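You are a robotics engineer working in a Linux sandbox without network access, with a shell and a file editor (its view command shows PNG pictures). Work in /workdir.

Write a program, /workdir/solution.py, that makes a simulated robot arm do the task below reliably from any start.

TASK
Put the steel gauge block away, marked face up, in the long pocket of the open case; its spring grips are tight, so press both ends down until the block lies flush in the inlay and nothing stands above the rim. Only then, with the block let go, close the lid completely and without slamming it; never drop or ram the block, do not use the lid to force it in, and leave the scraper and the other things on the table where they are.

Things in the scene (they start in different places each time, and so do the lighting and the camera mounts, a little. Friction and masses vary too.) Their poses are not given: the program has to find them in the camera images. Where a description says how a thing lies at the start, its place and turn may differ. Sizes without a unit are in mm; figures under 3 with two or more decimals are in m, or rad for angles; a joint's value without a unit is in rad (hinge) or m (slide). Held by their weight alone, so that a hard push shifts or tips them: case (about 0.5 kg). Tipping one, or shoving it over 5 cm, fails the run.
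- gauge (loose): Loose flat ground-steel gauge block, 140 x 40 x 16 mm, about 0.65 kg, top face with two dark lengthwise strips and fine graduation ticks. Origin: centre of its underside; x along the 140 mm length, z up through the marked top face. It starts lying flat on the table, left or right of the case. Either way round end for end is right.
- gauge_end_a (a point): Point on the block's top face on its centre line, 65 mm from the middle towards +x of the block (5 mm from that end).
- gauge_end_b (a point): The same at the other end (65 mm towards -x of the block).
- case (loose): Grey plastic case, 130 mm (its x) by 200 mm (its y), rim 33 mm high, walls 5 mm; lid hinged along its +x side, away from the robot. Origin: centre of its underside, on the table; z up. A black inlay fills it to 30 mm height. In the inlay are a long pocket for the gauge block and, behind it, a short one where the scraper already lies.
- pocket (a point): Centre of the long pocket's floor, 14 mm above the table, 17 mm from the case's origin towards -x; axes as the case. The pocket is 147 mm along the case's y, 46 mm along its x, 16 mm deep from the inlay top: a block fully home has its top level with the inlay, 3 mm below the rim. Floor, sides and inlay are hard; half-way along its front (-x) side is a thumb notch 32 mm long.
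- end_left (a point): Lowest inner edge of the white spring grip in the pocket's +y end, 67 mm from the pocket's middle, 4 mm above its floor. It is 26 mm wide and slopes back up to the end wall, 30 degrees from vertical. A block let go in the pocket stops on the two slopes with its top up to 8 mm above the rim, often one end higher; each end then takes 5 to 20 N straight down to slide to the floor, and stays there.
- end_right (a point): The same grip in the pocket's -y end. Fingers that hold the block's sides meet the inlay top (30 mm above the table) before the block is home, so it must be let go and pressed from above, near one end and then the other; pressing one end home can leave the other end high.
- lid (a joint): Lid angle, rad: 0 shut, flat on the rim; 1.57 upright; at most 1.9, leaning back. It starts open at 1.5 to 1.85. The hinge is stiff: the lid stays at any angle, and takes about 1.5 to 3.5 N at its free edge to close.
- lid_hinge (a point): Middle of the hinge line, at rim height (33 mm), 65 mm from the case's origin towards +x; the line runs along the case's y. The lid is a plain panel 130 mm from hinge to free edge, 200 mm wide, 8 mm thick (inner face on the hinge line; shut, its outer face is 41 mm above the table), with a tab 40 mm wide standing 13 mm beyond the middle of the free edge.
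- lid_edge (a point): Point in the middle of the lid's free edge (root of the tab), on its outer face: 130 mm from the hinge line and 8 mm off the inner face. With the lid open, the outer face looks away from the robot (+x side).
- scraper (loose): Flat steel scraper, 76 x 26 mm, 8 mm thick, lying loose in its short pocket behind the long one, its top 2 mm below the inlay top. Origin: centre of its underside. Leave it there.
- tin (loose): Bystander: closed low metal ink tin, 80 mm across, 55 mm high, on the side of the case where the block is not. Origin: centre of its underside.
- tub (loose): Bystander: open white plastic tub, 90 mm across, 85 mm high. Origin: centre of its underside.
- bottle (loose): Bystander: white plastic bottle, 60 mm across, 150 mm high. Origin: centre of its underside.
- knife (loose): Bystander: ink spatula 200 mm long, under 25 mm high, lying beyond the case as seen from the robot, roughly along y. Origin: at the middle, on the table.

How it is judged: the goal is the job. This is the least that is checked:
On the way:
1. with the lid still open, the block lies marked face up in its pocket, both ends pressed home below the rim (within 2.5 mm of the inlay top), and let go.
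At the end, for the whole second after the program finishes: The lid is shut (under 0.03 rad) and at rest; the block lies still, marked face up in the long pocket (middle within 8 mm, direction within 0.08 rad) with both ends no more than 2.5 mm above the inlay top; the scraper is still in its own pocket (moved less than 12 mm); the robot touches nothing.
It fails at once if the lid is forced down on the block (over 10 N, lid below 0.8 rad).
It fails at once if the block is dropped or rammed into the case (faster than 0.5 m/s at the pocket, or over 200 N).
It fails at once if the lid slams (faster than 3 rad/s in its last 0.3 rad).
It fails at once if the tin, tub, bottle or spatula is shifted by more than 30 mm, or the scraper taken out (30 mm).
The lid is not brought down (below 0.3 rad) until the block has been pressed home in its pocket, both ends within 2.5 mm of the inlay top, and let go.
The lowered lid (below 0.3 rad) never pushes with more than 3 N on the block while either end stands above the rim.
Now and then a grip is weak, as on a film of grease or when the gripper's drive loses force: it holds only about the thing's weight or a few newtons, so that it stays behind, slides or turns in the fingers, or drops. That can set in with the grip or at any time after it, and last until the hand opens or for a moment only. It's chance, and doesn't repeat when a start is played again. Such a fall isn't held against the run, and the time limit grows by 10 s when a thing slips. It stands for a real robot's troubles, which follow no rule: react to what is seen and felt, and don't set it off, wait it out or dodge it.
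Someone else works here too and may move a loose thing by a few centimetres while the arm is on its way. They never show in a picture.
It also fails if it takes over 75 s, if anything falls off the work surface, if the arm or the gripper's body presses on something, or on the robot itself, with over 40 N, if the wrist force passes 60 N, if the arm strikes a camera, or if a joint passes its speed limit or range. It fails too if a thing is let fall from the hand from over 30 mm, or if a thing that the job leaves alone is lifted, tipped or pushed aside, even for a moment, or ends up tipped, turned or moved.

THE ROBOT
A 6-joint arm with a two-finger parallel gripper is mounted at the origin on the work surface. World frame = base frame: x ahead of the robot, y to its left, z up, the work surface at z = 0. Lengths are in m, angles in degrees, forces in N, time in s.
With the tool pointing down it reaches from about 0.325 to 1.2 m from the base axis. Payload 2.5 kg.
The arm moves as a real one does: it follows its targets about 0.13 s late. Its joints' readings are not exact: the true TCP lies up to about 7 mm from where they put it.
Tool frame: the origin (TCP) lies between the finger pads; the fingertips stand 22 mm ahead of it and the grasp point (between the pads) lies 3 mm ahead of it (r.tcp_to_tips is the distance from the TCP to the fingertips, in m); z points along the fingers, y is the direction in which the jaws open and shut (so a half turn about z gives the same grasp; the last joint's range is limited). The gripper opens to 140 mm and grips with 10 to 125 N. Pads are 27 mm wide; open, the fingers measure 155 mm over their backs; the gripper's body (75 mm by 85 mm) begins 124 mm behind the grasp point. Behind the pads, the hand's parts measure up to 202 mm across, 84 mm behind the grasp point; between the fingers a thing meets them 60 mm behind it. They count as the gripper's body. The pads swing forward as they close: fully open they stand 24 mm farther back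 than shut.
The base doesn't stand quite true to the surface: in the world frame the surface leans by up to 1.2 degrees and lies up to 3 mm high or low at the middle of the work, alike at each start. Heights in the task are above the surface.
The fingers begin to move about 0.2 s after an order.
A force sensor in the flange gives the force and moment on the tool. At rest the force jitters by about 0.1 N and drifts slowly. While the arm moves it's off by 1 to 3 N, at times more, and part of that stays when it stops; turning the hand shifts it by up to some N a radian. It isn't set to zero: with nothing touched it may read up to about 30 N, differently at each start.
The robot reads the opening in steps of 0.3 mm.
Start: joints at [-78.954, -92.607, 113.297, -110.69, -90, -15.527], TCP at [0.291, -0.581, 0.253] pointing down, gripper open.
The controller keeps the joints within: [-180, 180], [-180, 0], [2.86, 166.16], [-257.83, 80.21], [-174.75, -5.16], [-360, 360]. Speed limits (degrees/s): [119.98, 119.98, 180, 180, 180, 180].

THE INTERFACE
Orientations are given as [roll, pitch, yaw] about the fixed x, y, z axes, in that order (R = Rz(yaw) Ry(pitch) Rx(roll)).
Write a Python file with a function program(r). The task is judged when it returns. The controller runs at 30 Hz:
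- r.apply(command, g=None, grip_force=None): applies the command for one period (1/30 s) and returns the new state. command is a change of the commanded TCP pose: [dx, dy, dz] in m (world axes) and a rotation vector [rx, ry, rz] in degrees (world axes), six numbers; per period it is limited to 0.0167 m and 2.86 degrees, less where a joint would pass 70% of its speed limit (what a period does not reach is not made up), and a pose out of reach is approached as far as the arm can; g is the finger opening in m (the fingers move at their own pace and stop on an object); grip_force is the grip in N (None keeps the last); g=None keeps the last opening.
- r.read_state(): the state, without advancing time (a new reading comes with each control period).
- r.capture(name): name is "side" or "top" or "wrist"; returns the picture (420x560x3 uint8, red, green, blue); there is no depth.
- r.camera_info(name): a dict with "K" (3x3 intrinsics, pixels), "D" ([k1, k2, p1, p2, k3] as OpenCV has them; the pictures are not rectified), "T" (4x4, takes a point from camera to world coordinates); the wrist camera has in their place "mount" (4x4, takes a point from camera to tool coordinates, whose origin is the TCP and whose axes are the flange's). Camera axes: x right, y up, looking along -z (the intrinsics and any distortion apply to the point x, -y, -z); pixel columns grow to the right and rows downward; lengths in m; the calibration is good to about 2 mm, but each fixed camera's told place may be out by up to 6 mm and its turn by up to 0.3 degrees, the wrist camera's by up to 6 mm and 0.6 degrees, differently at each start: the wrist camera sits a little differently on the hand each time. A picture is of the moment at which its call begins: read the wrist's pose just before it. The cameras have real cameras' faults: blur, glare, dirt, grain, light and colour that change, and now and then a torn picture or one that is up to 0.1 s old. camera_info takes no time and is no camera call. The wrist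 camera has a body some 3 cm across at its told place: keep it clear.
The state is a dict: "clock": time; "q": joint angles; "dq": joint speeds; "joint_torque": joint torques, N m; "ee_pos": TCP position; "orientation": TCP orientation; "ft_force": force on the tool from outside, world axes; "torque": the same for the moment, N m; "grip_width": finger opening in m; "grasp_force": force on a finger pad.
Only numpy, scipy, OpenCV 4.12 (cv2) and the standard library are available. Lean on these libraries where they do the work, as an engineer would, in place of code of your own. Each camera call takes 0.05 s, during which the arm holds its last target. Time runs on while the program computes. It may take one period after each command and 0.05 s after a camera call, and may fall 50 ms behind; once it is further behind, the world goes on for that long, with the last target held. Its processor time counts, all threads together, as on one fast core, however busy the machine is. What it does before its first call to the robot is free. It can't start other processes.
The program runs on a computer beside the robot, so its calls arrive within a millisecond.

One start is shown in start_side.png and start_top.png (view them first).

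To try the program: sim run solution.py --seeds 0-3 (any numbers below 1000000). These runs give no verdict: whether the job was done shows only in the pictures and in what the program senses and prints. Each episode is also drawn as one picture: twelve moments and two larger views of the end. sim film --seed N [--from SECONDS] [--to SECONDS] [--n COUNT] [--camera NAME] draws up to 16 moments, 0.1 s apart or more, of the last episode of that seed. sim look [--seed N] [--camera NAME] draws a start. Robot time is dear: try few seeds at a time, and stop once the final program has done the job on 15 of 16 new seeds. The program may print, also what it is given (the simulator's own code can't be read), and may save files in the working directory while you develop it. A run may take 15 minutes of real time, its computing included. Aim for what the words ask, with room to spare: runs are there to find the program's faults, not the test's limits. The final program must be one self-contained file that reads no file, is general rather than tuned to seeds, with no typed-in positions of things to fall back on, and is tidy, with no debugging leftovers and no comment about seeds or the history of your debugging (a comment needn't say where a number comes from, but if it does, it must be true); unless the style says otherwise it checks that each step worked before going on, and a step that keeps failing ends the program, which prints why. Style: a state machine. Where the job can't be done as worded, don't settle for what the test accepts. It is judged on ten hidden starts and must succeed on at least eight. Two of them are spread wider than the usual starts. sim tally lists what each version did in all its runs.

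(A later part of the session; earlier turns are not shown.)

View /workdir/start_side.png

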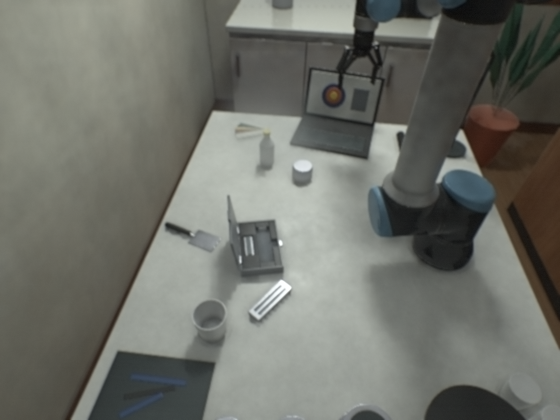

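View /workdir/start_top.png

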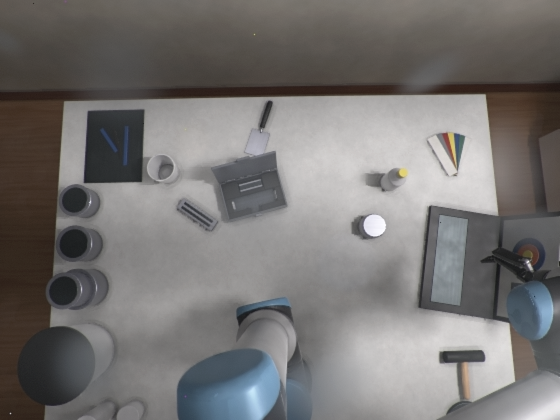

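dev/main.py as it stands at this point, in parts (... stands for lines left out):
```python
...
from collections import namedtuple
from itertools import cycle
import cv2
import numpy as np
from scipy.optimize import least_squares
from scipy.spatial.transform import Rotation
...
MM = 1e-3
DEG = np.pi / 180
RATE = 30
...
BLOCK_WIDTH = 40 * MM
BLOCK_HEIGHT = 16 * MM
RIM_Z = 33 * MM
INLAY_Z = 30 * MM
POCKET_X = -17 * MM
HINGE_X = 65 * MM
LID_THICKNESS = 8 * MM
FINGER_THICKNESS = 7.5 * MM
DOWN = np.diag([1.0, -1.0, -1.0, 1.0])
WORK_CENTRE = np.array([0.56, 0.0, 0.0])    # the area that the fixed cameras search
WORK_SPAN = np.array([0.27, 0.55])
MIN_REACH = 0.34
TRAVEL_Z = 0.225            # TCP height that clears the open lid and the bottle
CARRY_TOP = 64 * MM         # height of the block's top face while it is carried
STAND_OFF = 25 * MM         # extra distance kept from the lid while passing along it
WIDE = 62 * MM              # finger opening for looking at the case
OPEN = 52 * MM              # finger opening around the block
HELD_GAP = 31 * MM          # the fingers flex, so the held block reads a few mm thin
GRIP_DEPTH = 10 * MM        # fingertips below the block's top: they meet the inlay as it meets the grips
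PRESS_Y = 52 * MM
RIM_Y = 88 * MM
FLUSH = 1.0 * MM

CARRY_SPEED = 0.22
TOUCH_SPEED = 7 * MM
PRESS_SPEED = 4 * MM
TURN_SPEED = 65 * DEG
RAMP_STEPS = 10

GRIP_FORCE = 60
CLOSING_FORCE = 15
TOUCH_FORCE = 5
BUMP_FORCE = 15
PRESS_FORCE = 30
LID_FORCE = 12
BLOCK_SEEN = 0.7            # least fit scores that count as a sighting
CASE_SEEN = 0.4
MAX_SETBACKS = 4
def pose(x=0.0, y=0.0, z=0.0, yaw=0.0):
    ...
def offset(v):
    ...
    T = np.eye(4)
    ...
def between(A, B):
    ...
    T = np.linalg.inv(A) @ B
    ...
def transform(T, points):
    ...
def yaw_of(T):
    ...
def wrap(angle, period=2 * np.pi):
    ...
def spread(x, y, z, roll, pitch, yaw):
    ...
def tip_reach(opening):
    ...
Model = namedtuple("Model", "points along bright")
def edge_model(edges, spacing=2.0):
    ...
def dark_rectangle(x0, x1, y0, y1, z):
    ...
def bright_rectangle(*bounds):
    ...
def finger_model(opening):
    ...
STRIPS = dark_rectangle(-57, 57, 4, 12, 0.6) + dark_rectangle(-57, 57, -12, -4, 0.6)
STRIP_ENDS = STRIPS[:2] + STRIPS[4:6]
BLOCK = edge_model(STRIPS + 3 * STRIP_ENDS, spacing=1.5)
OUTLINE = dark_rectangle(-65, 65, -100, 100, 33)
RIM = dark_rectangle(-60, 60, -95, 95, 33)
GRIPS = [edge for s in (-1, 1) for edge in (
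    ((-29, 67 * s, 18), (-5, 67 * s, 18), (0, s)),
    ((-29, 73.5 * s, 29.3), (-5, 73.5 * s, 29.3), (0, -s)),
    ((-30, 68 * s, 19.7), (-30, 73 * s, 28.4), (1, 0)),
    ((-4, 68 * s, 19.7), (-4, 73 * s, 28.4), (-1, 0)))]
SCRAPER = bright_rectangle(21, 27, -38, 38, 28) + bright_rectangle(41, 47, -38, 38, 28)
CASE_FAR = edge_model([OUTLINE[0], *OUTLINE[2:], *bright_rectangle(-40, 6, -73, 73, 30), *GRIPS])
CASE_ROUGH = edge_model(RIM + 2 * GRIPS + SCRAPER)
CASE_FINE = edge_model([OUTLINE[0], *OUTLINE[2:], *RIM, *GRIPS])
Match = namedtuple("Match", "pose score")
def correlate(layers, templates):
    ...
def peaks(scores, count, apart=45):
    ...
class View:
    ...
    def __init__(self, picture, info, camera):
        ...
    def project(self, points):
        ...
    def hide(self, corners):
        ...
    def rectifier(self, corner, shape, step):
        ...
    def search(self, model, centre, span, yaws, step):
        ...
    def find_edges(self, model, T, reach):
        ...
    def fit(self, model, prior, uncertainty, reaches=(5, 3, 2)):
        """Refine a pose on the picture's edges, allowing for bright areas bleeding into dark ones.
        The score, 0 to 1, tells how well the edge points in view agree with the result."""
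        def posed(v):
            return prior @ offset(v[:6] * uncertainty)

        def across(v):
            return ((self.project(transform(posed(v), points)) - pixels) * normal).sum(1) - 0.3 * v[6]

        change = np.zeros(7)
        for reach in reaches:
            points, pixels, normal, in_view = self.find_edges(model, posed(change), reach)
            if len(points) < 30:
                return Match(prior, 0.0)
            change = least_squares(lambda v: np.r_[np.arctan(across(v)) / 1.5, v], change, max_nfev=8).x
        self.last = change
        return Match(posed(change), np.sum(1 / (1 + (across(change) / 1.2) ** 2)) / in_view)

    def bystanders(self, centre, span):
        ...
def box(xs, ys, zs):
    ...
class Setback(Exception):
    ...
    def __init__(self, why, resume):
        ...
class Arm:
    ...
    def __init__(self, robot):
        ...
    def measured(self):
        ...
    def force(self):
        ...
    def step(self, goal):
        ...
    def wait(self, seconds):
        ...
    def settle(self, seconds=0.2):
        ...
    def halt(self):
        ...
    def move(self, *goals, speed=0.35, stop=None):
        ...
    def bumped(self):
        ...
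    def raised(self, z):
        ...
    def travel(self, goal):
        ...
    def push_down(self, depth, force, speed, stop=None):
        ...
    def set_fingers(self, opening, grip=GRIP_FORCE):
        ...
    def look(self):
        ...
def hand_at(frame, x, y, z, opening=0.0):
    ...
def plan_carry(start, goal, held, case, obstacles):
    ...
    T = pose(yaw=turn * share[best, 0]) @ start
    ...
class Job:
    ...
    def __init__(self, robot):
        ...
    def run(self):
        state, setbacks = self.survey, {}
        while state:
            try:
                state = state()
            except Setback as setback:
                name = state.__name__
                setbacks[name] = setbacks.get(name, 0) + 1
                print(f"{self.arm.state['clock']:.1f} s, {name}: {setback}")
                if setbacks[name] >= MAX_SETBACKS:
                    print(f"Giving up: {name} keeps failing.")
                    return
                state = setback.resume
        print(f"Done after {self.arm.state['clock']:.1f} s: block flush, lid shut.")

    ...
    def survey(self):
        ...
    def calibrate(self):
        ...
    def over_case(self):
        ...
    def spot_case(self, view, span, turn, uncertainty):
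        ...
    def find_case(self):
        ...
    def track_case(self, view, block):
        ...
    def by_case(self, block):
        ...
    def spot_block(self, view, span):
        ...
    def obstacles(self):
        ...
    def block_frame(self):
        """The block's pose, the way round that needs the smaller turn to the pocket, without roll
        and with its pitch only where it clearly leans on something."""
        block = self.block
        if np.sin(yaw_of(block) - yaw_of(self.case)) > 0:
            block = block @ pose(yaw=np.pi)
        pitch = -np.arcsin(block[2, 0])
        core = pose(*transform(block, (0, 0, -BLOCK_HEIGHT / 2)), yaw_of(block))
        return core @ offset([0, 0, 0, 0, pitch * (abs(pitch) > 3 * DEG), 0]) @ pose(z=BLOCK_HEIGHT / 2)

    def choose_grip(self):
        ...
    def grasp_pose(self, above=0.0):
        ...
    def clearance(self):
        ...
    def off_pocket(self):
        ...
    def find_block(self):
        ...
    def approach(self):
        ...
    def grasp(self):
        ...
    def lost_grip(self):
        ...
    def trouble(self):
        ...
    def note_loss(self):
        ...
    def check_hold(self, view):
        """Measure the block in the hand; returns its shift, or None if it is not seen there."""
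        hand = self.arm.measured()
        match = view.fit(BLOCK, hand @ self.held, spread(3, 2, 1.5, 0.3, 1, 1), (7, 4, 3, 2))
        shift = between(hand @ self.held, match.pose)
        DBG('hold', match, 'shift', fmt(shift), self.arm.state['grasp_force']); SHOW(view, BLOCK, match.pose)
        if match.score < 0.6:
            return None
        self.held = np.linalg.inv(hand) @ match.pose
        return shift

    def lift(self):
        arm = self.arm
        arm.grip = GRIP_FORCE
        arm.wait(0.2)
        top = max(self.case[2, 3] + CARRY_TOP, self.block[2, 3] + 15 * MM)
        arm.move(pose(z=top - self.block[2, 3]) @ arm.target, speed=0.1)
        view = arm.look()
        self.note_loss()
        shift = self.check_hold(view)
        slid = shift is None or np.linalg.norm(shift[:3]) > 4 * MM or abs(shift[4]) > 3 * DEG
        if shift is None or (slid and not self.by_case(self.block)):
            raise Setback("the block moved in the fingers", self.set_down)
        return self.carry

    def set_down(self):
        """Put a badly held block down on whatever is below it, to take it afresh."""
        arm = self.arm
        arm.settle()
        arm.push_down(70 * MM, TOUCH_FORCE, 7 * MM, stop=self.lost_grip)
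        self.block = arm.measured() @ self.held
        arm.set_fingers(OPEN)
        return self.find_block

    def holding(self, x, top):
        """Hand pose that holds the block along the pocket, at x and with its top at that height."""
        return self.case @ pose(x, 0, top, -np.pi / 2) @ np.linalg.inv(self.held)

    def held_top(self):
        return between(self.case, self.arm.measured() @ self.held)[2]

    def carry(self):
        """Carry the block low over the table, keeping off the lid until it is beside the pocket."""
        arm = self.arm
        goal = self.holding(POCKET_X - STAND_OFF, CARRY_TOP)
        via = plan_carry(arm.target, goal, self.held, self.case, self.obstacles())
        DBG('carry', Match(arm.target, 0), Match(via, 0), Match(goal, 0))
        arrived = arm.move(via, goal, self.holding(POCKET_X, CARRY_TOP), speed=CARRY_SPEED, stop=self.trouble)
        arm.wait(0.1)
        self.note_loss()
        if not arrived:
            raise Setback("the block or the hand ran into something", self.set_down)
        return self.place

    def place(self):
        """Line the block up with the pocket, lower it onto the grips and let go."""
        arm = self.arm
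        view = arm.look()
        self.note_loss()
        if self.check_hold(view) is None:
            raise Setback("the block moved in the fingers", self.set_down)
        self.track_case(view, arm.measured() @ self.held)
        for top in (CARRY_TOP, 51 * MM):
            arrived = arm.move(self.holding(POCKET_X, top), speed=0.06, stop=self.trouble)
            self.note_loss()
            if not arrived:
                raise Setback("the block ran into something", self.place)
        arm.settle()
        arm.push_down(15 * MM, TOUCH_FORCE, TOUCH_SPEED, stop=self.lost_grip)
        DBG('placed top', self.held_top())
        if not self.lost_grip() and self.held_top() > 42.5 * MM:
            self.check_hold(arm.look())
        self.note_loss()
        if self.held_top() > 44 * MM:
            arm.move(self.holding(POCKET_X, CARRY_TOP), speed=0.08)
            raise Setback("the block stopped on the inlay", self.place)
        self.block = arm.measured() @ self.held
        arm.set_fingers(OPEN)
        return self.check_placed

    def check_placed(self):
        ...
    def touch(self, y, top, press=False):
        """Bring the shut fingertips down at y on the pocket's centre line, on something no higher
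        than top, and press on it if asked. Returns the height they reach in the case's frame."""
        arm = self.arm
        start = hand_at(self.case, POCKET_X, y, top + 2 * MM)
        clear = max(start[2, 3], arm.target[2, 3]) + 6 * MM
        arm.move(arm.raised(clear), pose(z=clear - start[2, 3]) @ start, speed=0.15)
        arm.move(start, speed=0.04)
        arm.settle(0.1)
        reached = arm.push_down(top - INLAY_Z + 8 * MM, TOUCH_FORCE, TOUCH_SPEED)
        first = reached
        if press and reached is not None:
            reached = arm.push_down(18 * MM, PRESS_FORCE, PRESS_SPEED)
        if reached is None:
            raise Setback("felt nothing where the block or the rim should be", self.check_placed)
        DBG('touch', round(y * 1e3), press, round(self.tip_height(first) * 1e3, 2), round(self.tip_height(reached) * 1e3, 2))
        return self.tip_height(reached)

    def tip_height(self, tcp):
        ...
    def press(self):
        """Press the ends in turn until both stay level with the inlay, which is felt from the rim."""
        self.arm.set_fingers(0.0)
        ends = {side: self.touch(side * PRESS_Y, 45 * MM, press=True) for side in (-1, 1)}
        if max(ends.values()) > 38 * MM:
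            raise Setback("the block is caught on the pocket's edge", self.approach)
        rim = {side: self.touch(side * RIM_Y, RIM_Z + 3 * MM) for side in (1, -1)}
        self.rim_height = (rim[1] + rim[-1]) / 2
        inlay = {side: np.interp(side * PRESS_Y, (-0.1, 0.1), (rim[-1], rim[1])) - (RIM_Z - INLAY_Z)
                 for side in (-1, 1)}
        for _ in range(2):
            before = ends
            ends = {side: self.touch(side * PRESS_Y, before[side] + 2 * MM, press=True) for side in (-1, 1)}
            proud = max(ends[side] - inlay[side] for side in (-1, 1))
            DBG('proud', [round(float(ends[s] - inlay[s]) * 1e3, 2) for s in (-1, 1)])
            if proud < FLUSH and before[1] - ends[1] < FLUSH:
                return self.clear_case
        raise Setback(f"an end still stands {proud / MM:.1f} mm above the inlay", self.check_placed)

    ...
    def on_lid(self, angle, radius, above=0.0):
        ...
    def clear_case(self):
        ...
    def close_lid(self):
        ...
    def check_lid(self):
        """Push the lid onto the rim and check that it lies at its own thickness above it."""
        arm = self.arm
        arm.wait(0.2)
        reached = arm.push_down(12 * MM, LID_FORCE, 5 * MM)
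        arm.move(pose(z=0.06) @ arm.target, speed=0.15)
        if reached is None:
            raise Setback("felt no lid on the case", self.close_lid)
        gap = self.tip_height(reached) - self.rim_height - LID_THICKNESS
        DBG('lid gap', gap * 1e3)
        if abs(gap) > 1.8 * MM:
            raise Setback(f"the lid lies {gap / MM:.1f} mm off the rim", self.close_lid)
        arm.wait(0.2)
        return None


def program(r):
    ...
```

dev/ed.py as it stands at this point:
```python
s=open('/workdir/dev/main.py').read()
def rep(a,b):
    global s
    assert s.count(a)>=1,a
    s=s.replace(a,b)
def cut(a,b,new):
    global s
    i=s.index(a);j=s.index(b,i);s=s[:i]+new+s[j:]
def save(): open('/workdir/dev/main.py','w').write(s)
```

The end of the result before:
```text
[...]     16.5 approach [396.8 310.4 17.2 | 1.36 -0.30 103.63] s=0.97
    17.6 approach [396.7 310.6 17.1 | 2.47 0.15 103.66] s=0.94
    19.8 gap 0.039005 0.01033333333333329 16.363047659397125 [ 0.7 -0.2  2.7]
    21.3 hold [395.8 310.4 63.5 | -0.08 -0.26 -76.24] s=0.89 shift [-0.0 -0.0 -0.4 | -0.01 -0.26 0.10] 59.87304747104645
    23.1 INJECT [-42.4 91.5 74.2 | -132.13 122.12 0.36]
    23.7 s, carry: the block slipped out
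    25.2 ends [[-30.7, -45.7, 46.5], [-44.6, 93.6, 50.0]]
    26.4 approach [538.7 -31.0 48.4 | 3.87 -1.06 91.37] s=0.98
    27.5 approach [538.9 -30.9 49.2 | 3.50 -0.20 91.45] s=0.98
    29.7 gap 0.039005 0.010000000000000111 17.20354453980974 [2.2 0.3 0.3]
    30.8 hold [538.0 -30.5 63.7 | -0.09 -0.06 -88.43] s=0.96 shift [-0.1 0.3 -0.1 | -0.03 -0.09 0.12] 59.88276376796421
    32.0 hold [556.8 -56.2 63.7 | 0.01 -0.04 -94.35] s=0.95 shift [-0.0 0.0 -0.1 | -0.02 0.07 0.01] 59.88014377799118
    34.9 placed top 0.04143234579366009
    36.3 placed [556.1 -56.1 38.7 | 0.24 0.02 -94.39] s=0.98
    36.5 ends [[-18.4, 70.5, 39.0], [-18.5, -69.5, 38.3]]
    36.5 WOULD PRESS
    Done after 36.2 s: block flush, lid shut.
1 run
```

```bash
cd /workdir; python3 - <<'E'
exec(open('dev/ed.py').read())
cut("        DBG('placed top'","        self.block = arm.measured() @ self.held\n        arm.set_fingers(OPEN)\n        return self.check_placed","""        DBG('placed top', between(self.case, arm.measured() @ self.held)[2])
        self.note_loss()
""")
cut("    def held_top(self)","    def carry(self)","")
rep('''        match = view.fit(BLOCK, hand @ self.held, spread(3, 2, 1.5, 0.3, 1, 1), (7, 4, 3, 2))
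''','''        steady, turned = (view.fit(BLOCK, hand @ self.held, spread(3, 2, 1.5, 0.3, pitch, 1), (7, 4, 3, 2))
                          for pitch in (0.3, 3))
        match = turned if abs(between(steady.pose, turned.pose)[4]) > LEAST_TILT else steady
''')
rep("abs(pitch) > 3 * DEG","abs(pitch) > LEAST_TILT");rep("abs(shift[4]) > 3 * DEG","abs(shift[4]) > LEAST_TILT")
rep("FLUSH = 1.0 * MM\n","FLUSH = 1.0 * MM\nLEAST_TILT = 3.5 * DEG      # a smaller pitch of the block cannot be told from glare\n")
rep("        self.last = change\n","")
rep("        first = reached\n","");rep("round(self.tip_height(first) * 1e3, 2), ","")
rep('''                return self.clear_case''','''                print(f"Block pressed home: its higher end is {proud / MM:+.1f} mm from the inlay top.")
                return self.clear_case''')
rep('''        arm.wait(0.2)
        return None''','''        print(f"Lid shut: it lies {gap / MM:+.1f} mm from the rim.")
        arm.wait(0.2)
        return None''')
rep('''print(f"Done after {self.arm.state['clock']:.1f} s: block flush, lid shut.")''','''print(f"Done after {self.arm.state['clock']:.1f} s.")''')
save()
E
cat > dev/strip.py <<'E'
import re
L=[l for l in open('/workdir/dev/main.py') if not re.match(r'\s*(DBG|SHOW)\(',l)]
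open('/workdir/solution.py','w').write(''.join(L))
E
python3 dev/strip.py; cat solution.py
```

```text
"""Put the gauge block away in its case, press it home and shut the lid.

Lengths are in metres, angles in radians and poses are 4x4 matrices, unless a
name or comment says otherwise. program() at the end runs the state machine.
"""
from collections import namedtuple
from itertools import cycle

import cv2
import numpy as np
from scipy.optimize import least_squares
from scipy.spatial.transform import Rotation

cv2.setNumThreads(1)

MM = 1e-3
DEG = np.pi / 180
RATE = 30

# The block's frame is at the middle of its top face; the case's is as in the task.
BLOCK_WIDTH = 40 * MM
BLOCK_HEIGHT = 16 * MM
RIM_Z = 33 * MM
INLAY_Z = 30 * MM
POCKET_X = -17 * MM
HINGE_X = 65 * MM
LID_THICKNESS = 8 * MM
FINGER_THICKNESS = 7.5 * MM
DOWN = np.diag([1.0, -1.0, -1.0, 1.0])

WORK_CENTRE = np.array([0.56, 0.0, 0.0])    # the area that the fixed cameras search
WORK_SPAN = np.array([0.27, 0.55])
MIN_REACH = 0.34
TRAVEL_Z = 0.225            # TCP height that clears the open lid and the bottle
CARRY_TOP = 64 * MM         # height of the block's top face while it is carried
STAND_OFF = 25 * MM         # extra distance kept from the lid while passing along it
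WIDE = 62 * MM              # finger opening for looking at the case
OPEN = 52 * MM              # finger opening around the block
HELD_GAP = 31 * MM          # the fingers flex, so the held block reads a few mm thin
GRIP_DEPTH = 10 * MM        # fingertips below the block's top: they meet the inlay as it meets the grips
PRESS_Y = 52 * MM
RIM_Y = 88 * MM
FLUSH = 1.0 * MM
LEAST_TILT = 3.5 * DEG      # a smaller pitch of the block cannot be told from glare

CARRY_SPEED = 0.22
TOUCH_SPEED = 7 * MM
PRESS_SPEED = 4 * MM
TURN_SPEED = 65 * DEG
RAMP_STEPS = 10

GRIP_FORCE = 60
CLOSING_FORCE = 15
TOUCH_FORCE = 5
BUMP_FORCE = 15
PRESS_FORCE = 30
LID_FORCE = 12
BLOCK_SEEN = 0.7            # least fit scores that count as a sighting
CASE_SEEN = 0.4
MAX_SETBACKS = 4


# ---------------------------------------------------------------- geometry

def pose(x=0.0, y=0.0, z=0.0, yaw=0.0):
    return offset([x, y, z, 0, 0, yaw])


def offset(v):
    """Pose from a translation followed by a rotation vector."""
    T = np.eye(4)
    T[:3, :3] = Rotation.from_rotvec(v[3:]).as_matrix()
    T[:3, 3] = v[:3]
    return T


def between(A, B):
    """Translation and rotation vector of B in the frame of A."""
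    T = np.linalg.inv(A) @ B
    return np.r_[T[:3, 3], Rotation.from_matrix(T[:3, :3]).as_rotvec()]


def transform(T, points):
    return np.asarray(points) @ T[:3, :3].T + T[:3, 3]


def yaw_of(T):
    return np.arctan2(T[1, 0], T[0, 0])


def wrap(angle, period=2 * np.pi):
    return (angle + period / 2) % period - period / 2


def spread(x, y, z, roll, pitch, yaw):
    """Uncertainty of a pose, given in mm and degrees."""
    return np.array([x * MM, y * MM, z * MM, roll * DEG, pitch * DEG, yaw * DEG])


def tip_reach(opening):
    """Distance from the TCP to the fingertips, which swing back as they open."""
    return 22 * MM - 0.1 * (1 - np.sqrt(1 - (opening / 0.2 - 0.035) ** 2))


# ---------------------------------------------------------------- edge models

Model = namedtuple("Model", "points along bright")


def edge_model(edges, spacing=2.0):
    """Sample edges given as (start in mm, end in mm, direction of the brighter side)."""
    rows = []
    for a, b, bright in edges:
        a, b = np.array(a, float), np.array(b, float)
        length = np.linalg.norm(b - a)
        n = max(3, int(length / spacing))
        for u in (np.arange(n) + 0.5) / n:
            rows.append([(a + u * (b - a)) * MM, (b - a) / length, [*bright, 0]])
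    return Model(*np.array(rows).transpose(1, 0, 2))


def dark_rectangle(x0, x1, y0, y1, z):
    """Edges of a dark patch in the order -x, +x, -y, +y."""
    return [((x0, y0, z), (x0, y1, z), (-1, 0)), ((x1, y0, z), (x1, y1, z), (1, 0)),
            ((x0, y0, z), (x1, y0, z), (0, -1)), ((x0, y1, z), (x1, y1, z), (0, 1))]


def bright_rectangle(*bounds):
    return [(a, b, (-u, -v)) for a, b, (u, v) in dark_rectangle(*bounds)]


def finger_model(opening):
    """Outline of the two pads as the wrist camera sees it, in the tool frame."""
    z = tip_reach(opening) / MM
    edges = []
    for side in (-1, 1):
        inner = side * opening / MM / 2
        outer = inner + side * FINGER_THICKNESS / MM
        edges += [((-12, inner, z), (12, inner, z), (0, -side)),
                  ((13.5, inner + side, z), (13.5, outer - side, z), (1, 0)),
                  ((13.5, outer, z - 2), (13.5, outer, z - 35), (0, side))]
    return edge_model(edges, spacing=0.8)


STRIPS = dark_rectangle(-57, 57, 4, 12, 0.6) + dark_rectangle(-57, 57, -12, -4, 0.6)
STRIP_ENDS = STRIPS[:2] + STRIPS[4:6]
BLOCK = edge_model(STRIPS + 3 * STRIP_ENDS, spacing=1.5)
OUTLINE = dark_rectangle(-65, 65, -100, 100, 33)
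RIM = dark_rectangle(-60, 60, -95, 95, 33)
GRIPS = [edge for s in (-1, 1) for edge in (
    ((-29, 67 * s, 18), (-5, 67 * s, 18), (0, s)),
    ((-29, 73.5 * s, 29.3), (-5, 73.5 * s, 29.3), (0, -s)),
    ((-30, 68 * s, 19.7), (-30, 73 * s, 28.4), (1, 0)),
    ((-4, 68 * s, 19.7), (-4, 73 * s, 28.4), (-1, 0)))]
SCRAPER = bright_rectangle(21, 27, -38, 38, 28) + bright_rectangle(41, 47, -38, 38, 28)
CASE_FAR = edge_model([OUTLINE[0], *OUTLINE[2:], *bright_rectangle(-40, 6, -73, 73, 30), *GRIPS])
CASE_ROUGH = edge_model(RIM + 2 * GRIPS + SCRAPER)
CASE_FINE = edge_model([OUTLINE[0], *OUTLINE[2:], *RIM, *GRIPS])


# ---------------------------------------------------------------- vision

Match = namedtuple("Match", "pose score")


def correlate(layers, templates):
    return sum(cv2.matchTemplate(a, b, cv2.TM_CCORR) for a, b in zip(layers, templates))


def peaks(scores, count, apart=45):
    """Cells (column, row) of the highest separate peaks, down to a third of the best."""
    floor = scores.max() / 3
    for _ in range(count):
        _, score, _, cell = cv2.minMaxLoc(scores)
        if score > floor:
            yield np.array(cell)
        cv2.circle(scores, cell, apart, 0, -1)


class View:
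    """A picture with its camera pose, and a mask of the pixels that the hand leaves free."""

    def __init__(self, picture, info, camera):
        self.picture = picture
        grey = cv2.GaussianBlur(picture.mean(2, dtype=np.float32), (0, 0), 0.8)
        self.grey = np.log(grey + np.float32(0.12 * np.percentile(grey[::4, ::4], 80) + 1))
        self.K, self.D = info["K"], info["D"]
        self.from_world = np.diag([1, -1, -1, 1]) @ np.linalg.inv(camera)
        self.free = np.ones(self.grey.shape, np.float32)

    def project(self, points):
        local = transform(self.from_world, points).reshape(-1, 1, 3)
        pixels = cv2.projectPoints(local, np.zeros(3), np.zeros(3), self.K, self.D)[0]
        return pixels.reshape(*np.shape(points)[:-1], 2)

    def hide(self, corners):
        hull = cv2.convexHull(np.int32(self.project(corners).round()))
        cv2.fillConvexPoly(self.free, hull, 0)
        cv2.polylines(self.free, [hull], True, 0, 7)

    def rectifier(self, corner, shape, step):
        """Maps for cv2.remap onto a level grid: columns along x, rows along y."""
        K = np.array([[1 / step, 0, 0], [0, 1 / step, 0], [0, 0, 1]])
        plane = (self.from_world @ pose(*corner))[:3, [0, 1, 3]]
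        return cv2.initUndistortRectifyMap(self.K, self.D, np.linalg.inv(plane), K,
                                           shape[::-1], cv2.CV_32FC1)

    def search(self, model, centre, span, yaws, step):
        """Best level pose of a model within span of centre, by matching edge directions."""
        margin = int(np.linalg.norm(model.points[:, :2], axis=1).max() / step) + 3
        half = np.ceil(np.broadcast_to(span, 2) / step).astype(int)
        height = np.median(model.points[:, 2])
        corner = np.r_[centre[:2] - (half + margin) * step, centre[2] + height]
        maps = self.rectifier(corner, tuple(2 * (half + margin)[::-1] + 1), step)
        flat = cv2.remap(self.grey, *maps, cv2.INTER_LINEAR, borderMode=cv2.BORDER_REPLICATE)
        slope = np.array([cv2.Sobel(flat, -1, 1, 0), cv2.Sobel(flat, -1, 0, 1)]) / 8
        slope *= cv2.remap(self.free, *maps, cv2.INTER_NEAREST) / (cv2.magnitude(*slope) + 0.03)
        best = Match(pose(*centre), 0.0)
        for yaw in yaws:
            turn = pose(yaw=yaw)
            cols, rows = np.rint(transform(turn, model.points)[:, :2] / step).astype(int).T + margin
            template = np.zeros((2, 2 * margin + 1, 2 * margin + 1), np.float32)
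            np.add.at(template, (slice(None), rows, cols), transform(turn, model.bright)[:, :2].T)
            _, score, _, cell = cv2.minMaxLoc(correlate(slope, template) / len(rows))
            if score > best.score:
                best = Match(pose(*centre[:2] + (cell - half) * step, centre[2], yaw), score)
        return best

    def find_edges(self, model, T, reach):
        """Look across each visible model edge for a step of the expected polarity.

        Returns the model points found, their pixels and edge normals, and how many were in view.
        """
        points = transform(T, model.points)
        pixels = self.project(points)
        tangent = self.project(transform(T, model.points + MM * model.along)) - pixels
        bright = self.project(transform(T, model.points + MM * model.bright)) - pixels
        tangent /= np.linalg.norm(tangent, axis=1, keepdims=True)
        normal = tangent[:, ::-1] * [1, -1]
        normal *= np.sign((normal * bright).sum(1, keepdims=True))
        steps = np.arange(-reach - 1, reach + 1.25, 0.5)
        grid = np.float32(pixels[:, None] + steps[:, None] * normal[:, None])
        profile = np.mean([cv2.remap(self.grey, grid + np.float32(k * tangent[:, None]), None,
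                                     cv2.INTER_LINEAR) for k in (-1, 0, 1)], 0)
        visible = cv2.remap(self.free, grid, None, cv2.INTER_NEAREST).min(1) > 0
        level = np.exp(profile)
        rise = level[:, 2:] - level[:, :-2]
        left, top, right = rise[:, :-2], rise[:, 1:-1], rise[:, 2:]
        contrast = np.where((top > left) & (top >= right), top / level[:, 2:-2], 0)
        shifts = steps[2:-2] + 0.25 * (right - left) / np.maximum(2 * top - left - right, 1e-6)
        shift = shifts[np.arange(len(shifts)), contrast.argmax(1)]
        found = visible & (contrast.max(1) > 0.025)
        return model.points[found], (pixels + shift[:, None] * normal)[found], normal[found], visible.sum()

    def fit(self, model, prior, uncertainty, reaches=(5, 3, 2)):
        """Refine a pose on the picture's edges, allowing for bright areas bleeding into dark ones.
        The score, 0 to 1, tells how well the edge points in view agree with the result."""
        def posed(v):
            return prior @ offset(v[:6] * uncertainty)

        def across(v):
            return ((self.project(transform(posed(v), points)) - pixels) * normal).sum(1) - 0.3 * v[6]

        change = np.zeros(7)
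        for reach in reaches:
            points, pixels, normal, in_view = self.find_edges(model, posed(change), reach)
            if len(points) < 30:
                return Match(prior, 0.0)
            change = least_squares(lambda v: np.r_[np.arctan(across(v)) / 1.5, v], change, max_nfev=8).x
        return Match(posed(change), np.sum(1 / (1 + (across(change) / 1.2) ** 2)) / in_view)

    def bystanders(self, centre, span):
        """Likely places (x, y, radius) of the tub and tin, by their rims, and of the bottle's cap."""
        step, size = 2 * MM, 24
        shape = tuple(np.int32(2 * span[::-1] / step))
        corner = centre[:2] - span
        flat = cv2.remap(self.grey, *self.rectifier([*corner, 85 * MM], shape, step), cv2.INTER_LINEAR)
        slope = cv2.Sobel(flat, -1, 1, 0) + 1j * cv2.Sobel(flat, -1, 0, 1)
        direction = np.complex64(slope ** 2 / (np.abs(slope) ** 2 + 0.15 ** 2))
        spoke = np.arange(-size, size + 1) + 1j * np.arange(-size, size + 1)[:, None]
        ring = np.complex64(np.exp(2j * np.angle(spoke)) * (abs(abs(spoke) * step - 43 * MM) < 3 * MM))
        rims = correlate([direction.real, direction.imag], [ring.real, ring.imag])
        colour = cv2.remap(np.float32(self.picture), *self.rectifier([*corner, 150 * MM], shape, step),
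                           cv2.INTER_LINEAR)
        yellow = colour[..., :2].min(2) - colour[..., 2]
        caps = cv2.GaussianBlur(yellow, (0, 0), 3) - cv2.GaussianBlur(yellow, (0, 0), 10)
        return ([(*corner + (cell + size) * step, 45 * MM) for cell in peaks(rims, 2)]
                + [(*corner + cell * step, 30 * MM) for cell in peaks(caps, 3)])


def box(xs, ys, zs):
    return np.array([(x, y, z) for x in xs for y in ys for z in zs]) * MM


# ---------------------------------------------------------------- arm

class Setback(Exception):
    """A step did not work; the machine goes on from the state named in resume."""

    def __init__(self, why, resume):
        super().__init__(why)
        self.resume = resume


class Arm:
    """Smooth and guarded motion of the TCP, and the calibrated wrist camera."""

    def __init__(self, robot):
        self.robot = robot
        self.state = robot.read_state()
        self.target = self.measured()
        self.wrist = robot.camera_info("wrist")
        self.mount = self.wrist["mount"]
        self.opening = None
        self.grip = GRIP_FORCE
        self.zero = self.state["ft_force"]

    def measured(self):
        T = pose(*self.state["ee_pos"])
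        T[:3, :3] = Rotation.from_euler("xyz", self.state["orientation"], degrees=True).as_matrix()
        return T

    def force(self):
        return self.state["ft_force"] - self.zero

    def step(self, goal):
        turn = Rotation.from_matrix(goal[:3, :3] @ self.target[:3, :3].T).as_rotvec(degrees=True)
        self.state = self.robot.apply(np.r_[goal[:3, 3] - self.target[:3, 3], turn], self.opening, self.grip)
        self.target = goal

    def wait(self, seconds):
        for _ in range(round(seconds * RATE)):
            self.step(self.target)

    def settle(self, seconds=0.2):
        """Let the arm catch up, then take the force it feels as zero."""
        self.wait(seconds)
        readings = []
        for _ in range(4):
            self.step(self.target)
            readings.append(self.state["ft_force"])
        self.zero = np.mean(readings, 0)
        if np.linalg.norm(between(self.target, self.measured())[:3]) > 1.5 * MM:
            self.target = self.measured()   # the controller dropped part of a command

    def halt(self):
        """Call the arm back to just above where it is now, rather than where it was sent."""
        way = self.state["ee_pos"] + (0, 0, 3 * MM) - self.target[:3, 3]
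        count = int(np.ceil(np.linalg.norm(way) / (12 * MM)))
        for _ in range(count):
            self.step(pose(*way / count) @ self.target)

    def move(self, *goals, speed=0.35, stop=None):
        """Go through the goals in one smooth run. Returns False if stop() cut it short."""
        knots = [self.target, *goals]
< truncated lines 356-578 >
...(self, view, block):
        """Check that the case is still in its place, and follow it if not."""
        view.hide(transform(block, box((-70, 70), (-20, 20), (-16, 0))))
        level = spread(3, 3, 0.3, 0.1, 0.1, 1.5)
        stayed = view.fit(CASE_FINE, self.case, level, (3, 3, 2))
        moved = self.spot_case(view, 45 * MM, 12, level)
        match = moved if moved.score > stayed.score + 0.1 else stayed
        if match.score > CASE_SEEN:
            self.case = match.pose

    def by_case(self, block):
        """Whether fingers around a block in that pose may come down on the case."""
        x, y = between(self.case, block)[:2]
        return abs(x) < 115 * MM and abs(y) < 145 * MM

    def spot_block(self, view, span):
        """Search a wrist view around the block's last known place: for a block on the table,
        and then for one that lies or leans on the case."""
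        best = Match(self.block, 0.0)
        for top, rolls in ((BLOCK_HEIGHT, [0]), (INLAY_Z + BLOCK_HEIGHT, [0, -20, 20])):
            rough = view.search(BLOCK, np.r_[self.block[:2, 3], self.case[2, 3] + top], span,
                                np.arange(0, 180, 4) * DEG, 2.5 * MM)
            for roll in rolls:
                start = rough.pose @ offset([0, 0, 0, roll * DEG, 0, 0])
                match = view.fit(BLOCK, start, spread(3, 3, 10, 5, 6, 3), (4, 3, 3, 2))
                best = max(best, match, key=lambda m: m.score)
            if best.score > 0.85 and not self.by_case(best.pose):
                break
        return best

    def obstacles(self):
        """Tall things as (x, y, radius) discs: the open lid and the bystanders."""
        lid = [(*transform(self.case, (x * MM, y * MM, 0))[:2], 15 * MM)
               for x in (70, 100) for y in range(-90, 91, 30)]
        return lid + [(x, y, radius) for x, y, radius in self.bystanders
                      if np.hypot(*self.case[:2, 3] - (x, y)) > 0.1]

    def block_frame(self):
        """The block's pose, the way round that needs the smaller turn to the pocket, without roll
        and with its pitch only where it clearly leans on something."""
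        block = self.block
        if np.sin(yaw_of(block) - yaw_of(self.case)) > 0:
            block = block @ pose(yaw=np.pi)
        pitch = -np.arcsin(block[2, 0])
        core = pose(*transform(block, (0, 0, -BLOCK_HEIGHT / 2)), yaw_of(block))
        return core @ offset([0, 0, 0, 0, pitch * (abs(pitch) > LEAST_TILT), 0]) @ pose(z=BLOCK_HEIGHT / 2)

    def choose_grip(self):
        """Grip the middle, or as far from it as it takes for the knuckles to clear the bystanders."""
        discs = np.array(self.obstacles())
        local = transform(np.linalg.inv(self.block_frame()), discs * (1, 1, 0))
        shifts = np.linspace(-25, 25, 11)[:, None] * MM
        gaps = np.hypot(np.maximum(abs(local[:, 0] - shifts) - 16 * MM, 0),
                        np.maximum(abs(local[:, 1]) - OPEN / 2 - 32 * MM, 0)) - discs[:, 2]
        self.grip_shift = shifts[np.argmax(np.minimum(gaps.min(1), 20 * MM) - 0.1 * abs(shifts[:, 0])), 0]

    def grasp_pose(self, above=0.0):
        reach = tip_reach(BLOCK_WIDTH) - GRIP_DEPTH
        return pose(z=above) @ self.block_frame() @ pose(x=self.grip_shift, z=reach) @ DOWN

    def clearance(self):
        """Height over the grasp pose above which the fingertips can meet neither block nor case."""
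        top = between(self.case, self.block)[2]
        return GRIP_DEPTH + (max(0, RIM_Z + 2 * MM - top) if self.by_case(self.block) else 0)

    def off_pocket(self):
        """How far the block's ends are from the pocket: across it, along it, and the higher one's height."""
        ends = transform(np.linalg.inv(self.case) @ self.block, [(-70 * MM, 0, 0), (70 * MM, 0, 0)])
        return np.array([abs(ends[:, 0] - POCKET_X).max(), abs(ends[:, 1].mean()), ends[:, 2].max()])

    def find_block(self):
        """Look for the block from high above its last known place, on the table or on the case."""
        arm = self.arm
        arm.opening = OPEN
        arm.travel(pose(*self.block[:2, 3], TRAVEL_Z, yaw_of(self.block_frame())) @ DOWN @ pose(x=-20 * MM))
        match = self.spot_block(arm.look(), 80 * MM)
        if match.score < BLOCK_SEEN:
            raise Setback("the block is not where it was expected", self.survey)
        self.block = match.pose
        return self.check_placed if (self.off_pocket() < np.array([6, 8, 50]) * MM).all() else self.approach

    def approach(self):
        """Come down to just above the block, until a fresh look finds it between the fingers."""
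        arm = self.arm
        arm.opening = OPEN
        for gap in (80 * MM, 15 * MM, 15 * MM, 15 * MM):
            self.choose_grip()
            above = self.clearance() + gap
            goal = self.grasp_pose(above)
            level = max(arm.target[2, 3], goal[2, 3])
            arm.move(arm.raised(level), pose(z=level - goal[2, 3]) @ goal, goal, speed=0.25)
            view = arm.look()
            match = view.fit(BLOCK, self.block, spread(3, 3, 5, 5, 6, 2), (7, 3, 2))
            if match.score < 0.85:
                match = max(match, self.spot_block(view, 50 * MM), key=lambda m: m.score)
            if match.score < BLOCK_SEEN:
                raise Setback("lost sight of the block", self.find_block)
            self.block = match.pose
            error = between(goal, self.grasp_pose(above))
            if gap < 30 * MM and np.linalg.norm(error[:2]) < 4 * MM and abs(error[5]) < 3 * DEG:
                return self.grasp
        raise Setback("cannot line up with the block", self.find_block)

    # ---- moving the block

    def grasp(self):
        """Sink the fingers past the block's top, as deep as wanted or as they will go, and close."""
        arm = self.arm
        descent = self.clearance() + 3 * MM
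        arm.move(self.grasp_pose(descent), speed=0.06)
        arm.push_down(descent, TOUCH_FORCE, 10 * MM)
        depth = GRIP_DEPTH - (arm.target[2, 3] - self.grasp_pose()[2, 3])
        if depth < 4 * MM:
            raise Setback("the fingers came down on something", self.approach)
        gap = arm.set_fingers(0.0, CLOSING_FORCE)
        if not HELD_GAP < gap < BLOCK_WIDTH + 3 * MM:
            arm.set_fingers(OPEN)
            raise Setback(f"the fingers closed to {gap / MM:.0f} mm", self.find_block)
        self.held = DOWN @ pose(x=-self.grip_shift, z=depth - tip_reach(BLOCK_WIDTH))
        return self.lift

    def lost_grip(self):
        return self.arm.state["grip_width"] < HELD_GAP

    def trouble(self):
        return self.lost_grip() or self.arm.bumped()

    def note_loss(self):
        """If the block has left the fingers, go and look for it below them."""
        if self.lost_grip():
            self.block = self.arm.measured() @ self.held
            raise Setback("the block slipped out", self.find_block)

    def check_hold(self, view):
        """Measure the block in the hand; returns its shift, or None if it is not seen there."""
        hand = self.arm.measured()
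        steady, turned = (view.fit(BLOCK, hand @ self.held, spread(3, 2, 1.5, 0.3, pitch, 1), (7, 4, 3, 2))
                          for pitch in (0.3, 3))
        match = turned if abs(between(steady.pose, turned.pose)[4]) > LEAST_TILT else steady
        shift = between(hand @ self.held, match.pose)
        if match.score < 0.6:
            return None
        self.held = np.linalg.inv(hand) @ match.pose
        return shift

    def lift(self):
        arm = self.arm
        arm.grip = GRIP_FORCE
        arm.wait(0.2)
        top = max(self.case[2, 3] + CARRY_TOP, self.block[2, 3] + 15 * MM)
        arm.move(pose(z=top - self.block[2, 3]) @ arm.target, speed=0.1)
        view = arm.look()
        self.note_loss()
        shift = self.check_hold(view)
        slid = shift is None or np.linalg.norm(shift[:3]) > 4 * MM or abs(shift[4]) > LEAST_TILT
        if shift is None or (slid and not self.by_case(self.block)):
            raise Setback("the block moved in the fingers", self.set_down)
        return self.carry

    def set_down(self):
        """Put a badly held block down on whatever is below it, to take it afresh."""
        arm = self.arm
        arm.settle()
        arm.push_down(70 * MM, TOUCH_FORCE, 7 * MM, stop=self.lost_grip)
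        self.block = arm.measured() @ self.held
        arm.set_fingers(OPEN)
        return self.find_block

    def holding(self, x, top):
        """Hand pose that holds the block along the pocket, at x and with its top at that height."""
        return self.case @ pose(x, 0, top, -np.pi / 2) @ np.linalg.inv(self.held)

    def carry(self):
        """Carry the block low over the table, keeping off the lid until it is beside the pocket."""
        arm = self.arm
        goal = self.holding(POCKET_X - STAND_OFF, CARRY_TOP)
        via = plan_carry(arm.target, goal, self.held, self.case, self.obstacles())
        arrived = arm.move(via, goal, self.holding(POCKET_X, CARRY_TOP), speed=CARRY_SPEED, stop=self.trouble)
        arm.wait(0.1)
        self.note_loss()
        if not arrived:
            raise Setback("the block or the hand ran into something", self.set_down)
        return self.place

    def place(self):
        """Line the block up with the pocket, lower it onto the grips and let go."""
        arm = self.arm
        view = arm.look()
        self.note_loss()
        if self.check_hold(view) is None:
            raise Setback("the block moved in the fingers", self.set_down)
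        self.track_case(view, arm.measured() @ self.held)
        for top in (CARRY_TOP, 51 * MM):
            arrived = arm.move(self.holding(POCKET_X, top), speed=0.06, stop=self.trouble)
            self.note_loss()
            if not arrived:
                raise Setback("the block ran into something", self.place)
        arm.settle()
        arm.push_down(15 * MM, TOUCH_FORCE, TOUCH_SPEED, stop=self.lost_grip)
        self.note_loss()
        self.block = arm.measured() @ self.held
        arm.set_fingers(OPEN)
        return self.check_placed

    def check_placed(self):
        arm = self.arm
        arm.move(arm.raised(self.case[2, 3] + 75 * MM), hand_at(self.case, POCKET_X - 10 * MM, 0, 65 * MM),
                 speed=0.15)
        view = arm.look()
        match = view.fit(BLOCK, self.block, spread(3, 3, 4, 3, 3, 2), (7, 3, 2))
        if match.score < BLOCK_SEEN:
            raise Setback("the block is not where it was let go", self.find_block)
        self.block = match.pose
        self.track_case(view, self.block)
        if (self.off_pocket() > np.array([4, 4.5, 44]) * MM).any():
            raise Setback("the block has not gone into the pocket", self.approach)
        return self.press

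    # ---- pressing it home

    def touch(self, y, top, press=False):
        """Bring the shut fingertips down at y on the pocket's centre line, on something no higher
        than top, and press on it if asked. Returns the height they reach in the case's frame."""
        arm = self.arm
        start = hand_at(self.case, POCKET_X, y, top + 2 * MM)
        clear = max(start[2, 3], arm.target[2, 3]) + 6 * MM
        arm.move(arm.raised(clear), pose(z=clear - start[2, 3]) @ start, speed=0.15)
        arm.move(start, speed=0.04)
        arm.settle(0.1)
        reached = arm.push_down(top - INLAY_Z + 8 * MM, TOUCH_FORCE, TOUCH_SPEED)
        if press and reached is not None:
            reached = arm.push_down(18 * MM, PRESS_FORCE, PRESS_SPEED)
        if reached is None:
            raise Setback("felt nothing where the block or the rim should be", self.check_placed)
        return self.tip_height(reached)

    def tip_height(self, tcp):
        return transform(np.linalg.inv(self.case), tcp)[2] - tip_reach(0)

    def press(self):
        """Press the ends in turn until both stay level with the inlay, which is felt from the rim."""
        self.arm.set_fingers(0.0)
        ends = {side: self.touch(side * PRESS_Y, 45 * MM, press=True) for side in (-1, 1)}
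        if max(ends.values()) > 38 * MM:
            raise Setback("the block is caught on the pocket's edge", self.approach)
        rim = {side: self.touch(side * RIM_Y, RIM_Z + 3 * MM) for side in (1, -1)}
        self.rim_height = (rim[1] + rim[-1]) / 2
        inlay = {side: np.interp(side * PRESS_Y, (-0.1, 0.1), (rim[-1], rim[1])) - (RIM_Z - INLAY_Z)
                 for side in (-1, 1)}
        for _ in range(2):
            before = ends
            ends = {side: self.touch(side * PRESS_Y, before[side] + 2 * MM, press=True) for side in (-1, 1)}
            proud = max(ends[side] - inlay[side] for side in (-1, 1))
            if proud < FLUSH and before[1] - ends[1] < FLUSH:
                print(f"Block pressed home: its higher end is {proud / MM:+.1f} mm from the inlay top.")
                return self.clear_case
        raise Setback(f"an end still stands {proud / MM:.1f} mm above the inlay", self.check_placed)

    # ---- the lid

    def on_lid(self, angle, radius, above=0.0):
        """Hand with the near edge of its fingertips on the lid's outer face."""
        x = HINGE_X - radius * np.cos(angle) + LID_THICKNESS * np.sin(angle) + FINGER_THICKNESS
        z = RIM_Z + radius * np.sin(angle) + LID_THICKNESS * np.cos(angle)
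        return hand_at(self.case, x, 0, z + above)

    def clear_case(self):
        """Rise out of the case and see whether the pressing has shifted it."""
        arm = self.arm
        arm.move(arm.raised(0.09), hand_at(self.case, POCKET_X - STAND_OFF, 0, 0.11), self.over_case())
        self.track_case(arm.look(), self.block)
        return self.close_lid

    def close_lid(self):
        """Draw the lid over from behind. The fingertips slide towards the hinge meanwhile,
        so that their friction holds the case down."""
        arm = self.arm
        behind = hand_at(self.case, 145 * MM, 0, 158 * MM)
        arm.travel(behind)
        arm.settle(0.1)
        arc = [self.on_lid(angle, np.interp(angle, (0, np.pi / 2), (108 * MM, 122 * MM)))
               for angle in np.linspace(np.pi / 2, 0.06, 16)]
        if not arm.move(*arc, speed=0.08, stop=arm.bumped):
            arm.move(pose(z=0.03) @ arm.target)
            raise Setback("the lid resists", self.close_lid)
        return self.check_lid

    def check_lid(self):
        """Push the lid onto the rim and check that it lies at its own thickness above it."""
        arm = self.arm
        arm.wait(0.2)
        reached = arm.push_down(12 * MM, LID_FORCE, 5 * MM)
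        arm.move(pose(z=0.06) @ arm.target, speed=0.15)
        if reached is None:
            raise Setback("felt no lid on the case", self.close_lid)
        gap = self.tip_height(reached) - self.rim_height - LID_THICKNESS
        if abs(gap) > 1.8 * MM:
            raise Setback(f"the lid lies {gap / MM:.1f} mm off the rim", self.close_lid)
        print(f"Lid shut: it lies {gap / MM:+.1f} mm from the rim.")
        arm.wait(0.2)
        return None


def program(r):
    Job(r).run()
```

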